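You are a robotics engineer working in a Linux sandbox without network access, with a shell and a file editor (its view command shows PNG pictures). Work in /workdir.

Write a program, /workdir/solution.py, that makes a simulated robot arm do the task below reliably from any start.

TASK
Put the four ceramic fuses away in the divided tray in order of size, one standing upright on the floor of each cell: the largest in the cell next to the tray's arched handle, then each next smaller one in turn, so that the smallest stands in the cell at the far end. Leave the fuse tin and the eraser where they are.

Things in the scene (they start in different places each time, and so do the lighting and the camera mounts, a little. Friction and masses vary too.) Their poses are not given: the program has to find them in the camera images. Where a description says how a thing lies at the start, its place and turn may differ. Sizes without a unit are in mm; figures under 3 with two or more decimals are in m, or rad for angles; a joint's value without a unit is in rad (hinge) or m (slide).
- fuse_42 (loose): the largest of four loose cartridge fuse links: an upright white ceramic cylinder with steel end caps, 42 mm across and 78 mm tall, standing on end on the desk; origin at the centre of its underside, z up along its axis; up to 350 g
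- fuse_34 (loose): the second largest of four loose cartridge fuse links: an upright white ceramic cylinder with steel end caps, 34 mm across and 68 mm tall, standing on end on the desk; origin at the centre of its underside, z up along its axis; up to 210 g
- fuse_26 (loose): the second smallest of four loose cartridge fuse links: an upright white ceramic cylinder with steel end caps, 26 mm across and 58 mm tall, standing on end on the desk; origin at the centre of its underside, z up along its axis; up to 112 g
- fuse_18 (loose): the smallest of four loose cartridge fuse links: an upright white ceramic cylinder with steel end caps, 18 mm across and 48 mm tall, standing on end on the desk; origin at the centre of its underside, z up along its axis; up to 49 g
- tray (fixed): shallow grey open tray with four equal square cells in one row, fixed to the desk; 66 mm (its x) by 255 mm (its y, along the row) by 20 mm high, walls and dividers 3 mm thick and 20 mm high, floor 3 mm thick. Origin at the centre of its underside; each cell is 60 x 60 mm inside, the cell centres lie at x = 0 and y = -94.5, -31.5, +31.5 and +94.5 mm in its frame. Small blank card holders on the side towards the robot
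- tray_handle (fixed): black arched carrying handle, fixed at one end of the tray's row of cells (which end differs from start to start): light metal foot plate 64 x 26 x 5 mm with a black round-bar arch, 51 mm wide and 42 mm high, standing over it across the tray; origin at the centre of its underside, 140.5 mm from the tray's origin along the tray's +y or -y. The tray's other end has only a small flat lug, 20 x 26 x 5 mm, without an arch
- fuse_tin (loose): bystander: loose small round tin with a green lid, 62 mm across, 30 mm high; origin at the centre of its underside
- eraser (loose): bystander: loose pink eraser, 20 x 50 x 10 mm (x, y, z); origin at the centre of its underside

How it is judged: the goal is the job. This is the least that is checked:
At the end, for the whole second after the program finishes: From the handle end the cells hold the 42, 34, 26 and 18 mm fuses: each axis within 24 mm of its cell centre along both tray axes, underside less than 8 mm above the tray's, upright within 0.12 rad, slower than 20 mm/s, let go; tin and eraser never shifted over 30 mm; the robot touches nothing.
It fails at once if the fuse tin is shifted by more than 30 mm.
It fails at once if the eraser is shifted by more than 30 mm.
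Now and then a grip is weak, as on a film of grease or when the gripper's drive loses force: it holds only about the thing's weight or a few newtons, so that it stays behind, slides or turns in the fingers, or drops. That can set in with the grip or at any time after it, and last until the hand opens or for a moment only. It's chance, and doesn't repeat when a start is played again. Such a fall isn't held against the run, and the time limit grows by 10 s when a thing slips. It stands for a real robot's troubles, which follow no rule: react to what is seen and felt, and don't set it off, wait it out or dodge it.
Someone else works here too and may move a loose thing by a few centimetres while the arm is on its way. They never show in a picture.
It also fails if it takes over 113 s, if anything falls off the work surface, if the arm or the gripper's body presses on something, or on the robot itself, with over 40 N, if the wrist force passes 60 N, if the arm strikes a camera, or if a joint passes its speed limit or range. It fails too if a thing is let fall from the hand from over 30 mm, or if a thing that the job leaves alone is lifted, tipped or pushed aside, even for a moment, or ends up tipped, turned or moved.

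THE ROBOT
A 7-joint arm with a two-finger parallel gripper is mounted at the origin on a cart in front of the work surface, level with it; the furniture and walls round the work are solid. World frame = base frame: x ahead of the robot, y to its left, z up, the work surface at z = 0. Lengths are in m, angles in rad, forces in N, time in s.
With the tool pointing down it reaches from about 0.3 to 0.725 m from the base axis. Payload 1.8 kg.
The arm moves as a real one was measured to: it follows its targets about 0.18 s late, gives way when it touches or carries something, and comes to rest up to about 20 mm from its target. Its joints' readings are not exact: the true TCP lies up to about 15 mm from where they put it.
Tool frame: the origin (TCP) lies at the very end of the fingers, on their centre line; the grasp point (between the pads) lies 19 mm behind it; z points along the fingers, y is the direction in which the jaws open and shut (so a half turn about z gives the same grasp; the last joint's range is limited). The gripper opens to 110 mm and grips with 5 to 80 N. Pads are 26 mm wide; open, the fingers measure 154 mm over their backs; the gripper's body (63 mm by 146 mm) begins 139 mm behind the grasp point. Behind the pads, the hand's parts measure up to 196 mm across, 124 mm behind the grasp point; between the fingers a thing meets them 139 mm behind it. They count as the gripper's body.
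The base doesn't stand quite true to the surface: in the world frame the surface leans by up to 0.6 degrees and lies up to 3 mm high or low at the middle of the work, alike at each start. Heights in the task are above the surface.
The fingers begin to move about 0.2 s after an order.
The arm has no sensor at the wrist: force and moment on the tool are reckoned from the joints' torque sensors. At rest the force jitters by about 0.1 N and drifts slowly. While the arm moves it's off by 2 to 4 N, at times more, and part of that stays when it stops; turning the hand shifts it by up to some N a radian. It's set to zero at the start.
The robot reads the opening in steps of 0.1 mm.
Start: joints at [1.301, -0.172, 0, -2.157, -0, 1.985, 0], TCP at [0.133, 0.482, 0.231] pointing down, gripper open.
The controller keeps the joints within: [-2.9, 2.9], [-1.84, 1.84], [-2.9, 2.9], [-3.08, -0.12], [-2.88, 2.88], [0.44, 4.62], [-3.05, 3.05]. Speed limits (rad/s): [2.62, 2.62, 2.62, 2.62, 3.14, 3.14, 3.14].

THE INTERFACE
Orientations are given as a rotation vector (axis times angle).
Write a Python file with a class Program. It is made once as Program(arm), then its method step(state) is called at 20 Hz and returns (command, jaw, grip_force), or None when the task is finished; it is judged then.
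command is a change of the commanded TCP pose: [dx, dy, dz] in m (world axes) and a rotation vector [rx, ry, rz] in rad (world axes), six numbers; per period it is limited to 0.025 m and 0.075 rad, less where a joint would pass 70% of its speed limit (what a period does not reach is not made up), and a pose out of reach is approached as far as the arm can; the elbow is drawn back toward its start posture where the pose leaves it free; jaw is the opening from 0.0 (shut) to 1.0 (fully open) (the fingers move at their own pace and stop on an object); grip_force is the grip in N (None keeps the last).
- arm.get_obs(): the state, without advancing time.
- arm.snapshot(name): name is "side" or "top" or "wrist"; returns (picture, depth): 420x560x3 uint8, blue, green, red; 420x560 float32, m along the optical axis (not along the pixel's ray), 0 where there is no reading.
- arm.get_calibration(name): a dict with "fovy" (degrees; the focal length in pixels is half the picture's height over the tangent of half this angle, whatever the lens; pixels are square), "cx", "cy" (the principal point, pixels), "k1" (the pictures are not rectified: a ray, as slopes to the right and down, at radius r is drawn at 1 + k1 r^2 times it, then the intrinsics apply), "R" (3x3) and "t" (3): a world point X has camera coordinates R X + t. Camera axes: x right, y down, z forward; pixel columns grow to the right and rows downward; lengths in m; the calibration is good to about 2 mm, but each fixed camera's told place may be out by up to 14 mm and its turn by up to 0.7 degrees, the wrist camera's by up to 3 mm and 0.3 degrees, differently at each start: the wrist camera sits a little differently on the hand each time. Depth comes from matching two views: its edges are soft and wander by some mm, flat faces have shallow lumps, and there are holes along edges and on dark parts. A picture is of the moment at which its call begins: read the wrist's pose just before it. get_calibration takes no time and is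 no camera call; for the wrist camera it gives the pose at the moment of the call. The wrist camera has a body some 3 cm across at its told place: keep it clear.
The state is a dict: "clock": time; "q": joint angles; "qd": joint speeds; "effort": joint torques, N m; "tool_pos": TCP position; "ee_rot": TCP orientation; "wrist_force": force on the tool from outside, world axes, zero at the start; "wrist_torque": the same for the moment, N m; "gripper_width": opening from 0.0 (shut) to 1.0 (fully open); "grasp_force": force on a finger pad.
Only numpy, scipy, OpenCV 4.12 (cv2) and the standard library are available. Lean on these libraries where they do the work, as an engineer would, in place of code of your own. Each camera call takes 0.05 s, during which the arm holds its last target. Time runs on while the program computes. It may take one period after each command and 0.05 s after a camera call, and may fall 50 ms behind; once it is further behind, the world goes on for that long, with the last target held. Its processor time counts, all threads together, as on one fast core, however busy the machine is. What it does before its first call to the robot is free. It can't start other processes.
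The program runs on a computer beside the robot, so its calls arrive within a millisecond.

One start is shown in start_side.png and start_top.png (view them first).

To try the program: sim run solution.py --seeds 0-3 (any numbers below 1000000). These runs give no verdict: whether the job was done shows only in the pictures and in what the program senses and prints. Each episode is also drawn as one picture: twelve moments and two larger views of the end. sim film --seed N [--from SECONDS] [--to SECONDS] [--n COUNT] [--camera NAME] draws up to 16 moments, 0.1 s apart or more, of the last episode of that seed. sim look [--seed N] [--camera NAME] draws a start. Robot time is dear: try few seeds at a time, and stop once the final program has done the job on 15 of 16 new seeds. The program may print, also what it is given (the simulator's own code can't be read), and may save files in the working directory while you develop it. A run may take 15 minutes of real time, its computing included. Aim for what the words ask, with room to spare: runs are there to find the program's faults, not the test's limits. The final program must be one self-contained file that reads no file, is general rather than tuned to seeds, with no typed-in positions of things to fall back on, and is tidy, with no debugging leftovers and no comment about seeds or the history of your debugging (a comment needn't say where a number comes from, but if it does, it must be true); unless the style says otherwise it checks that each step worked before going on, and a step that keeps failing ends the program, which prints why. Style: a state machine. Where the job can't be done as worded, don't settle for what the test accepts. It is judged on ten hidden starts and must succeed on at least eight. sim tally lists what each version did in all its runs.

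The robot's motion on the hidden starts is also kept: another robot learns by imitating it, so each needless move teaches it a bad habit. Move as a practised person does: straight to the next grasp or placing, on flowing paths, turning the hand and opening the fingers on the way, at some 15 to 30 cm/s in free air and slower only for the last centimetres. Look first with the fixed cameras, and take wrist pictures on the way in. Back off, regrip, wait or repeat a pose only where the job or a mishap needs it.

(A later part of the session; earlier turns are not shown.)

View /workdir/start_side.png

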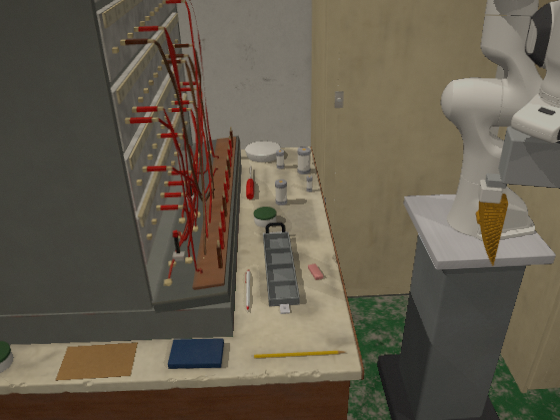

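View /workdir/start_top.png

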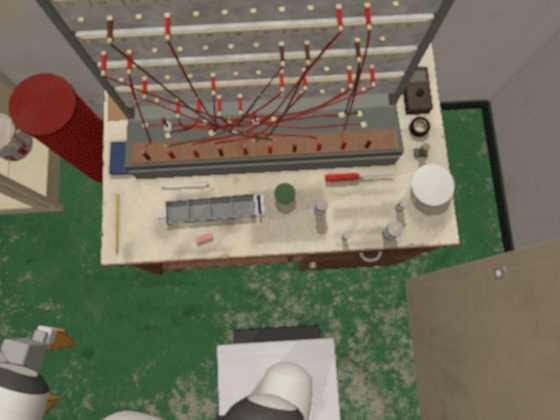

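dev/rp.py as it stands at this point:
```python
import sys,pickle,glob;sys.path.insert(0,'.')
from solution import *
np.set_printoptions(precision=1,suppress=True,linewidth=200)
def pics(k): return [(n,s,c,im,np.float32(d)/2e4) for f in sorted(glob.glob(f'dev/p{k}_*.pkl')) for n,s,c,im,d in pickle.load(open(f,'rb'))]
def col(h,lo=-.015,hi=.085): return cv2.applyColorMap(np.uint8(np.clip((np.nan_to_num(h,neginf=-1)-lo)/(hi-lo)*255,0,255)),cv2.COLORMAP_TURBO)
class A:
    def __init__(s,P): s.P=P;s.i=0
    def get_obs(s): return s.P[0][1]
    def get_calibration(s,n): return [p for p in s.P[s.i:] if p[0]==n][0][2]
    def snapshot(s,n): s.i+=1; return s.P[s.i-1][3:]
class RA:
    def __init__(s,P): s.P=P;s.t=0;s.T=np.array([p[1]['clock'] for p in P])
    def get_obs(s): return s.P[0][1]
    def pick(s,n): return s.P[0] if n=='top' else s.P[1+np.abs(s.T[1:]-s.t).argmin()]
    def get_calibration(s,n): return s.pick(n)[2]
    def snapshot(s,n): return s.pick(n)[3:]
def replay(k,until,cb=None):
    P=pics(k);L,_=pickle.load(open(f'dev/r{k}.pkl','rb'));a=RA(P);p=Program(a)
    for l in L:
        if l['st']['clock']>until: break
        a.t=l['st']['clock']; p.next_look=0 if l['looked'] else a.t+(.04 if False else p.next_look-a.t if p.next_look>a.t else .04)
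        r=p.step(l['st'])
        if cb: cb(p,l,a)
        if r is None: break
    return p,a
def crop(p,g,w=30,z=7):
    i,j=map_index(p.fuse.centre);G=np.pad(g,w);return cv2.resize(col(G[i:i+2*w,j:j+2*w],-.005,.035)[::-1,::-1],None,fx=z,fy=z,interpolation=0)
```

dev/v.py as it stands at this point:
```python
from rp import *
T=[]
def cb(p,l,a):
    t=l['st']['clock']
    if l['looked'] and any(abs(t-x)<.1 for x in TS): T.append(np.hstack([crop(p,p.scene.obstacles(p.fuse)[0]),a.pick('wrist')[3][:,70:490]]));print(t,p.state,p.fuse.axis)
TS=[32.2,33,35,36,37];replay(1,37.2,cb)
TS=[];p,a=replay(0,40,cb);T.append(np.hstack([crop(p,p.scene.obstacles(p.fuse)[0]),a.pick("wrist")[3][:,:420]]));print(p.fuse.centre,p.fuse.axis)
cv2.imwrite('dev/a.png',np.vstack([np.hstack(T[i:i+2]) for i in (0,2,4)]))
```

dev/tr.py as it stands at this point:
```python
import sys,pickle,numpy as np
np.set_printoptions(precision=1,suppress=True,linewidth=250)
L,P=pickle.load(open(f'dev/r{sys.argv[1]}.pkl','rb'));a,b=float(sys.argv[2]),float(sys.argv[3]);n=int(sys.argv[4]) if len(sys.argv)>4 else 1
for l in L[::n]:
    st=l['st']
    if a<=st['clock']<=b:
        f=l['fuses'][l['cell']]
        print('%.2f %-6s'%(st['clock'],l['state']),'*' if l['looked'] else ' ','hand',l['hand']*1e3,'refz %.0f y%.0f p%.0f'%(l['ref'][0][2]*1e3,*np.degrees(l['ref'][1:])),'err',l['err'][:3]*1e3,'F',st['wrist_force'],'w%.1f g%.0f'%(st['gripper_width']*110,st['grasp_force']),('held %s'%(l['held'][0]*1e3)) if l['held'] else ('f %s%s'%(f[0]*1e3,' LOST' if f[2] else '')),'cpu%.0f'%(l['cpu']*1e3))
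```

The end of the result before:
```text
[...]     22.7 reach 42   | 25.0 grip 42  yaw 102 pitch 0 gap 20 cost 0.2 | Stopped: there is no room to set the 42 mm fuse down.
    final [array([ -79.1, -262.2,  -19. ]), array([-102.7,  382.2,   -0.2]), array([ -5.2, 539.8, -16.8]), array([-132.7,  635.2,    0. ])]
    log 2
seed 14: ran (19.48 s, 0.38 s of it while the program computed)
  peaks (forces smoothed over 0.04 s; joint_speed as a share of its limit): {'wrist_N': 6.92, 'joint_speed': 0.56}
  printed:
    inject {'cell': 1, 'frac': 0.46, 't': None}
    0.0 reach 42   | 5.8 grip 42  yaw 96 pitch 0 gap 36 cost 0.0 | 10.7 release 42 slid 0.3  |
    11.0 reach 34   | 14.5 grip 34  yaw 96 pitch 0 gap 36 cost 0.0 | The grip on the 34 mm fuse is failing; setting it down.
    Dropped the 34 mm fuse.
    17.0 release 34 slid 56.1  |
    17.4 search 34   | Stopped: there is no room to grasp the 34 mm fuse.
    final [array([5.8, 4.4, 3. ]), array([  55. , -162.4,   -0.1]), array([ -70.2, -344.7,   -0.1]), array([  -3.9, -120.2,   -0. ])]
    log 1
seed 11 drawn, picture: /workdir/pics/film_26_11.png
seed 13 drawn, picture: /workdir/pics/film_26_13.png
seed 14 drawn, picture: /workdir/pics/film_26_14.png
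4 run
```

View /workdir/pics/film_26_13.png

View /workdir/pics/film_26_14.png

```bash
cd /workdir; cat > dev/v.py <<'E'
from rp import *
P=pics(0);a=RA(P);v=Camera(a,'top',1).look();v.level(.003)
cv2.imwrite('dev/a.png',np.vstack([cv2.resize(x[130:290,80:480],None,fx=4,fy=4,interpolation=0) for x in (v.image,col(v.height))]))
E
python3 dev/v.py;  python3 dev/tr.py 3 23.5 27 2| cut -c1-170;echo; python3 dev/tr.py 1 0 11 5| cut -c1-170
```

View /workdir/dev/a.png

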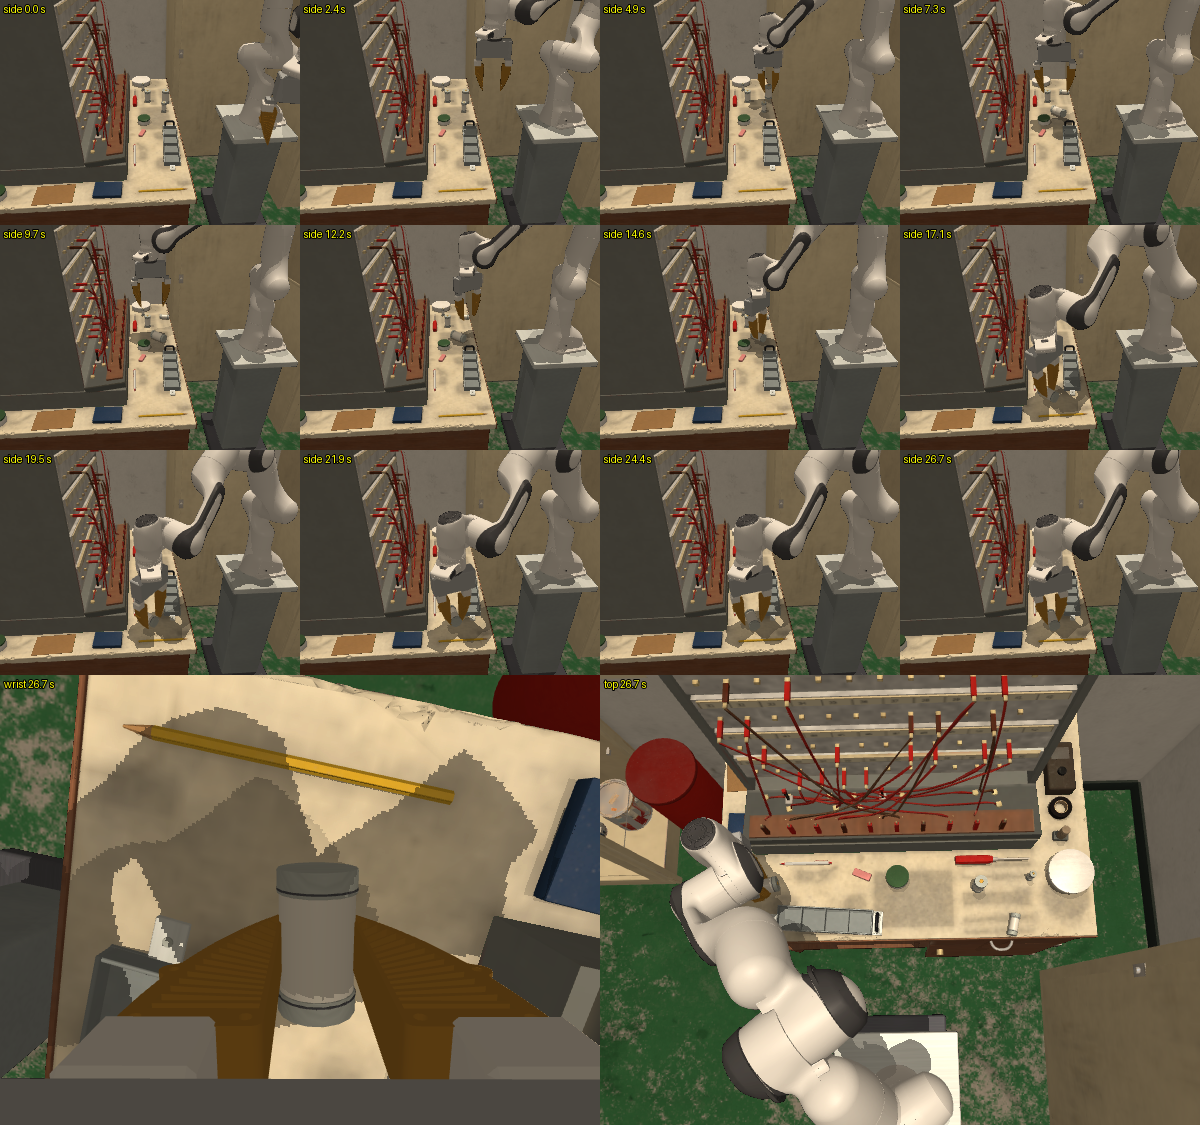

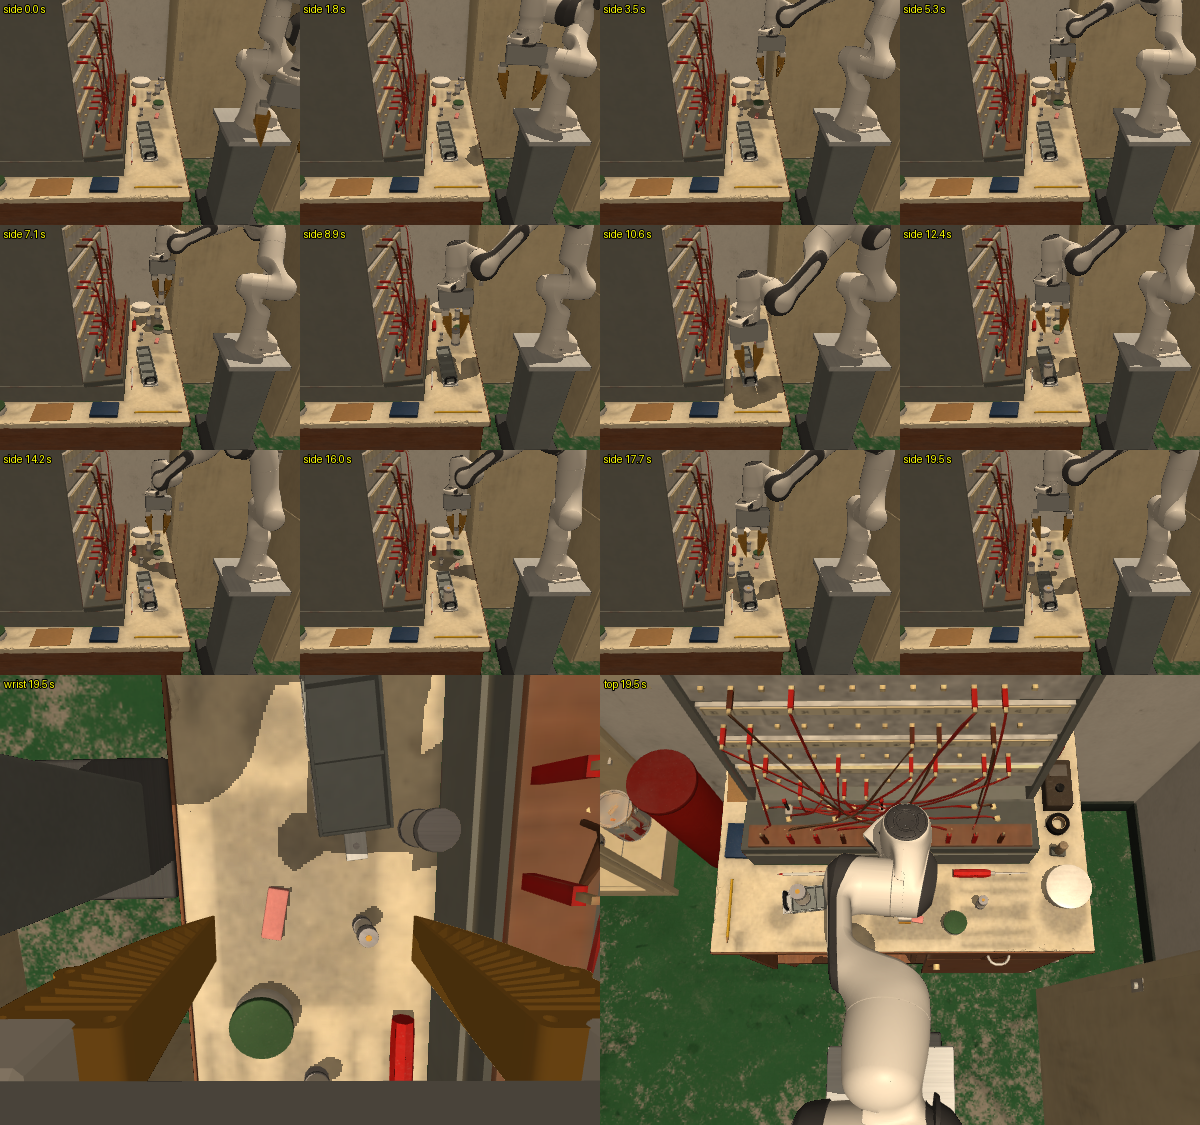

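```text
23.52 grip     hand [ 477.9 -451.4   27.3] refz 24 y-15 p0 err [-0.4 -1.8 -2.4] F [-2.   0.9  0.7] w28.1 g0 f [ 477.1 -454.8   24.3] cpu0
23.62 lift   * hand [ 479.1 -450.8   27.3] refz 32 y-15 p0 err [-1.6 -2.4 -2.7] F [-1.9  1.1  0.2] w15.1 g25 held [-0.5  0.   2.9] cpu48
23.77 lift   * hand [ 480.5 -450.3   27.3] refz 54 y-15 p0 err [-3.  -2.9 -2.3] F [-2.5  1.6 -0.5] w15.1 g12 held [-0.6  0.   2.8] cpu37
23.92 carry  * hand [ 483.  -455.8   34.7] refz 69 y-13 p-0 err [-5.5  2.6  4.3] F [-1.8  1.2 -1.9] w15.4 g9 held [-0.3  0.   2.8] cpu52
24.07 carry  * hand [ 485.1 -457.9   51. ] refz 66 y-19 p-0 err [-7.7  5.3  3.9] F [-1.3  0.1 -1. ] w15.4 g9 held [-0.2  0.   2.8] cpu44
24.22 carry    hand [ 484.9 -452.2   68.1] refz 63 y-25 p-0 err [-7.5  7.8 -1.3] F [-0.5  1.3  1.6] w15.4 g9 held [-0.2  0.   2.8] cpu3
24.37 carry    hand [ 483.7 -443.5   70.2] refz 62 y-32 p-0 err [-5.5  4.1 -5. ] F [-2.3  1.2  2.4] w15.4 g9 held [-0.3  0.   2.7] cpu2
24.47 carry  * hand [ 480.8 -436.7   64.3] refz 53 y-36 p-0 err [-1.7 -0.1 -1.1] F [-3.3  1.   2.3] w15.4 g9 held [-0.3  0.   2.8] cpu44
24.62 carry    hand [ 480.5 -430.    56.8] refz 41 y-37 p-0 err [-0.2 -3.4  4.4] F [-2.3 -0.1  1.8] w15.4 g9 held [-0.3  0.   2.8] cpu2
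24.77 carry    hand [ 480.8 -428.5   49. ] refz 34 y-38 p-0 err [ 0.1 -3.3  1.4] F [-2.2  0.8 -0.1] w15.4 g9 held [-0.3  0.   2.8] cpu1
24.87 lower  * hand [ 479.5 -428.6   42.6] refz 28 y-38 p-0 err [ 1.7 -2.6 -0.5] F [-0.6 -0.2 -0.3] w15.4 g9 held [-0.3  0.   2.8] cpu32
25.02 lower    hand [ 478.4 -429.3   33.6] refz 24 y-38 p-0 err [ 2.9 -1.7 -0.5] F [ 0.8  0.2 -0.3] w15.4 g9 held [-0.3  0.   2.8] cpu1
25.17 release   hand [ 478.1 -429.9   27.2] refz 20 y-38 p-0 err [ 3.1 -1.1  0.4] F [ 0.4 -0.9 -0.8] w15.4 g9 f [ 476.9 -431.    24.3] cpu0
25.27 release * hand [ 478.4 -430.1   25. ] refz 20 y-38 p-0 err [ 2.8 -0.8 -0.7] F [-0.2 -1.5  1.2] w15.5 g9 f [ 476.9 -431.    24.3] cpu44
25.42 release   hand [ 478.8 -430.2   23.9] refz 20 y-38 p-0 err [ 2.4 -0.7 -2.7] F [-0.6 -2.1  0.3] w24.6 g0 f [ 476.9 -431.    24.3] cpu0
25.57 reach    hand [ 478.9 -430.    23.6] refz 24 y-38 p-0 err [ 2.4 -0.9 -3. ] F [-0.7 -2.3  0.5] w35.5 g0 f [ 477.1 -430.5   24.2] cpu13
25.67 reach  * hand [ 478.9 -429.9   23.4] refz 53 y-35 p-0 err [ 2.3 -1.  -2.9] F [-0.5 -2.1  1.2] w36.0 g0 f [ 477.  -430.7   24.2] cpu58
25.82 reach    hand [ 480.7 -431.6   28.2] refz 71 y-31 p-0 err [0.5 0.7 4.4] F [-0.9 -1.2 -1.5] w36.0 g0 f [ 477.  -430.7   24.2] cpu1
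25.97 reach    hand [ 483.  -432.7   49.4] refz 76 y-24 p-0 err [-2.3  2.   5.7] F [-0.1  0.7  0.5] w44.6 g0 f [ 477.2 -430.7   24.2] cpu2
26.07 reach  * hand [ 484.3 -431.8   68. ] refz 74 y-18 p-0 err [-4.3  1.5  0.2] F [-1.2  0.7  2.1] w52.9 g0 f [ 477.  -431.8   24.2] cpu51
26.22 reach    hand [ 483.2 -431.4   81.7] refz 61 y-16 p-0 err [-4.3  1.6 -7.3] F [-3.2  1.3  1.3] w53.9 g0 f [ 477.  -431.8   24.2] cpu0
26.37 reach    hand [ 477.3 -430.5   74.5] refz 45 y-15 p-0 err [ 0.7  0.5 -5. ] F [-1.6  0.1  2.5] w54.0 g0 f [ 477.2 -432.4   24.3] cpu1
26.47 reach  * hand [ 473.1 -428.5   60.2] refz 34 y-15 p-0 err [ 4.6 -1.8 -0.6] F [-0.8  2.3  0.5] w54.0 g0 f [ 477.5 -431.9   24.3] cpu47
26.62 reach    hand [ 473.1 -427.6   37.4] refz 29 y-15 p-0 err [ 4.5 -3.1  6.5] F [ 0.1 -0.8  0.8] w54.0 g0 f [ 477.5 -431.9   24.3] cpu0
26.77 reach    hand [ 475.4 -426.8   25.3] refz 26 y-15 p-0 err [ 2.4 -3.7  8.7] F [-0.1  1.3  0. ] w54.0 g0 f [ 477.5 -431.7   24.2] cpu0
26.87 reach  * hand [ 476.4 -426.6   24.6] refz 24 y-15 p-0 err [ 1.5 -3.7  5.2] F [-0.7  0.8  1.4] w54.0 g0 f [ 477.5 -431.7   24.3] cpu40

0.00 reach    hand [133.1 481.3 228.9] refz 229 y75 p0 err [0. 0. 0.] F [0. 0. 0.] w110.0 g0 f [ 432.7 -386.2   39. ] cpu438
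0.53 reach    hand [133.3 479.5 227.6] refz 229 y76 p0 err [ 0.9 -1.3  1.3] F [-0.8  2.5  0.2] w110.0 g0 f [ 432.7 -386.2   39. ] cpu3
0.78 reach    hand [147.8 437.1 223.9] refz 229 y78 p0 err [ 2.6 -6.2  5. ] F [-0.5  1.8 -1.9] w110.0 g0 f [ 432.7 -386.2   39. ] cpu5
1.13 reach    hand [184.3 336.9 230.4] refz 225 y80 p0 err [-1.4 -0.2 -5.9] F [ 0.8  0.3 -0.4] w110.0 g0 f [ 432.7 -386.2   39. ] cpu3
1.43 reach  * hand [209.3 259.  223.7] refz 225 y82 p0 err [ 0.9 -1.9  1.6] F [-1.5  2.4 -1. ] w110.0 g0 f [ 432.7 -386.2   39. ] cpu42
1.78 reach    hand [243.9 166.4 227. ] refz 226 y84 p0 err [-1.6 -2.7 -1. ] F [-0.2  0.9 -0.3] w110.0 g0 f [ 432.7 -386.2   39. ] cpu5
2.13 reach    hand [277.8  74.8 226.4] refz 227 y86 p0 err [-4.1 -2.5  0.6] F [-1.   1.9 -0.9] w110.0 g0 f [ 432.7 -386.2   39. ] cpu0
2.43 reach  * hand [300.5  -2.2 220.4] refz 211 y89 p0 err [ 0.7 -4.9  5.2] F [-1.6  4.4 -1. ] w110.0 g0 f [ 446.  -399.3   39. ] cpu43
2.78 reach    hand [334.9 -91.4 206.3] refz 185 y91 p0 err [ 0.1 -8.6 -0.8] F [-1.7 -0.3 -0.2] w78.1 g0 f [ 446.  -399.3   39. ] cpu1
3.13 reach    hand [ 370.1 -184.1  173.8] refz 158 y93 p0 err [-1.9 -6.6  3.8] F [0.9 0.2 0. ] w78.0 g0 f [ 446.  -399.3   39. ] cpu2
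3.43 reach  * hand [ 394.8 -259.7  147.2] refz 129 y95 p0 err [  2.3 -10.    5.7] F [ 0.4  2.  -0.1] w78.0 g0 f [ 446.  -399.3   39. ] cpu48
3.78 reach    hand [ 414.  -315.9  124.6] refz 112 y96 p0 err [ 12.7 -35.   -1.2] F [-0.4  0.3 -1. ] w78.0 g0 f [ 438.  -409.4   39.1] cpu1
4.13 reach    hand [ 418.7 -357.1  124. ] refz 108 y96 p0 err [ 12.6 -12.7 -12.4] F [ 1.   2.5 -0.1] w78.0 g0 f [ 437.  -408.    39.1] cpu1
4.43 reach  * hand [ 428.8 -376.3  108.6] refz 99 y96 p0 err [  4.5 -10.5  -1.1] F [ 0.2  1.6 -0.3] w78.0 g0 f [ 436.2 -408.6   39.1] cpu43
4.78 reach    hand [ 431.8 -397.6   97.1] refz 84 y96 p0 err [ 3.  -9.4  1.5] F [ 0.1  1.2 -0.5] w78.0 g0 f [ 436.1 -408.3   39.1] cpu2
5.13 reach    hand [ 428.6 -403.9   75.3] refz 61 y96 p0 err [ 6.1 -4.8 -1.1] F [-0.1  1.6  0.1] w78.0 g0 f [ 436.  -408.1   39.1] cpu0
5.43 reach  * hand [ 432.1 -403.6   59. ] refz 50 y96 p0 err [ 2.5 -4.7  2.6] F [ 0.   0.  -2.3] w78.0 g0 f [ 435.9 -408.    39.1] cpu37
5.78 reach    hand [ 434.8 -409.3   50.7] refz 37 y96 p0 err [-0.3  1.2 -4.9] F [ 0.9 -0.7 -1.2] w78.0 g0 f [ 435.7 -407.9   39.1] cpu2
6.08 grip     hand [ 436.4 -406.1   36.4] refz 36 y96 p0 err [-2.  -1.7  0.5] F [ 1.  -0.7  1.4] w78.0 g0 f [ 435.7 -407.5   39.1] cpu0
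6.38 lift     hand [ 436.9 -407.1   34.9] refz 57 y96 p0 err [-2.5 -0.6  1.3] F [-0.7  0.4  1.4] w39.2 g45 held [-0.9  0.  -4.4] cpu0
6.73 carry  * hand [ 442.  -408.    61.6] refz 107 y96 p-0 err [-7.5  0.9  5.3] F [-0.1  1.3 -5.7] w39.2 g45 held [-0.9  0.  -4.4] cpu46
7.08 carry    hand [ 441.6 -395.2  110.8] refz 118 y96 p-0 err [-4.9  2.2 -0.5] F [-1.1 -0.8 -6. ] w39.2 g45 held [-0.8  0.  -4.4] cpu2
7.43 carry    hand [ 445.9 -327.9  117.2] refz 118 y96 p-0 err [ 1.  -0.4 -0.1] F [-2.6 -0.8 -5.1] w39.2 g45 held [-0.8  0.  -4.4] cpu1
7.73 carry  * hand [ 461.7 -238.8  118. ] refz 116 y97 p-0 err [-1.8 -7.1 -1.6] F [ 0.5  0.8 -4.1] w39.2 g45 held [-0.8  0.  -4.4] cpu49
8.08 carry    hand [ 471.3 -148.4  116.2] refz 116 y97 p-0 err [ 4.   0.2 -0.4] F [-1.3  1.1 -2.2] w39.2 g45 held [-0.9  0.  -4.4] cpu3
8.43 carry    hand [487.1 -49.  115.2] refz 114 y97 p-0 err [ 3.2 -3.6 -0.8] F [-0.5  1.7 -3.8] w39.2 g45 held [-1.   0.  -4.4] cpu0
8.73 carry  * hand [494.6  35.4 109.3] refz 113 y97 p-0 err [ 8.6 -4.8  3.8] F [-0.6  0.3 -4. ] w39.2 g45 held [-1.1  0.  -4.4] cpu51
9.08 carry    hand [517.2 132.  112.7] refz 92 y97 p-1 err [ 1.7 -3.6 -5.2] F [ 0.  -0.8 -2.1] w39.2 g45 held [-1.1  0.  -4.4] cpu4
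9.43 carry    hand [527.2 209.9  75.9] refz 69 y97 p-1 err [ 5.4 -0.9  7.7] F [ 0.4  0.9 -4.2] w39.2 g45 held [-0.9  0.  -4.5] cpu0
9.73 carry  * hand [531.5 223.6  56.3] refz 57 y97 p-1 err [6.  8.4 6.5] F [-1.6  0.7 -1.6] w39.2 g45 held [-1.1  0.  -4.4] cpu50
10.08 carry    hand [538.9 231.7  55.1] refz 47 y97 p-1 err [-0.7  2.8  2.1] F [-0.2  0.6 -3.9] w39.2 g45 held [-1.1  0.  -4.4] cpu0
10.43 lower    hand [539.5 238.8  45.3] refz 34 y97 p-1 err [-1.  -4.3 -3. ] F [-0.7 -0.8 -3.6] w39.2 g45 held [-1.1  0.  -4.4] cpu0
10.73 release * hand [540.2 236.9  37.9] refz 26 y97 p-1 err [-1.8 -2.5 -5.4] F [-3.1 -0.6  8. ] w39.2 g45 f [541.5 235.1  42.4] cpu49
```

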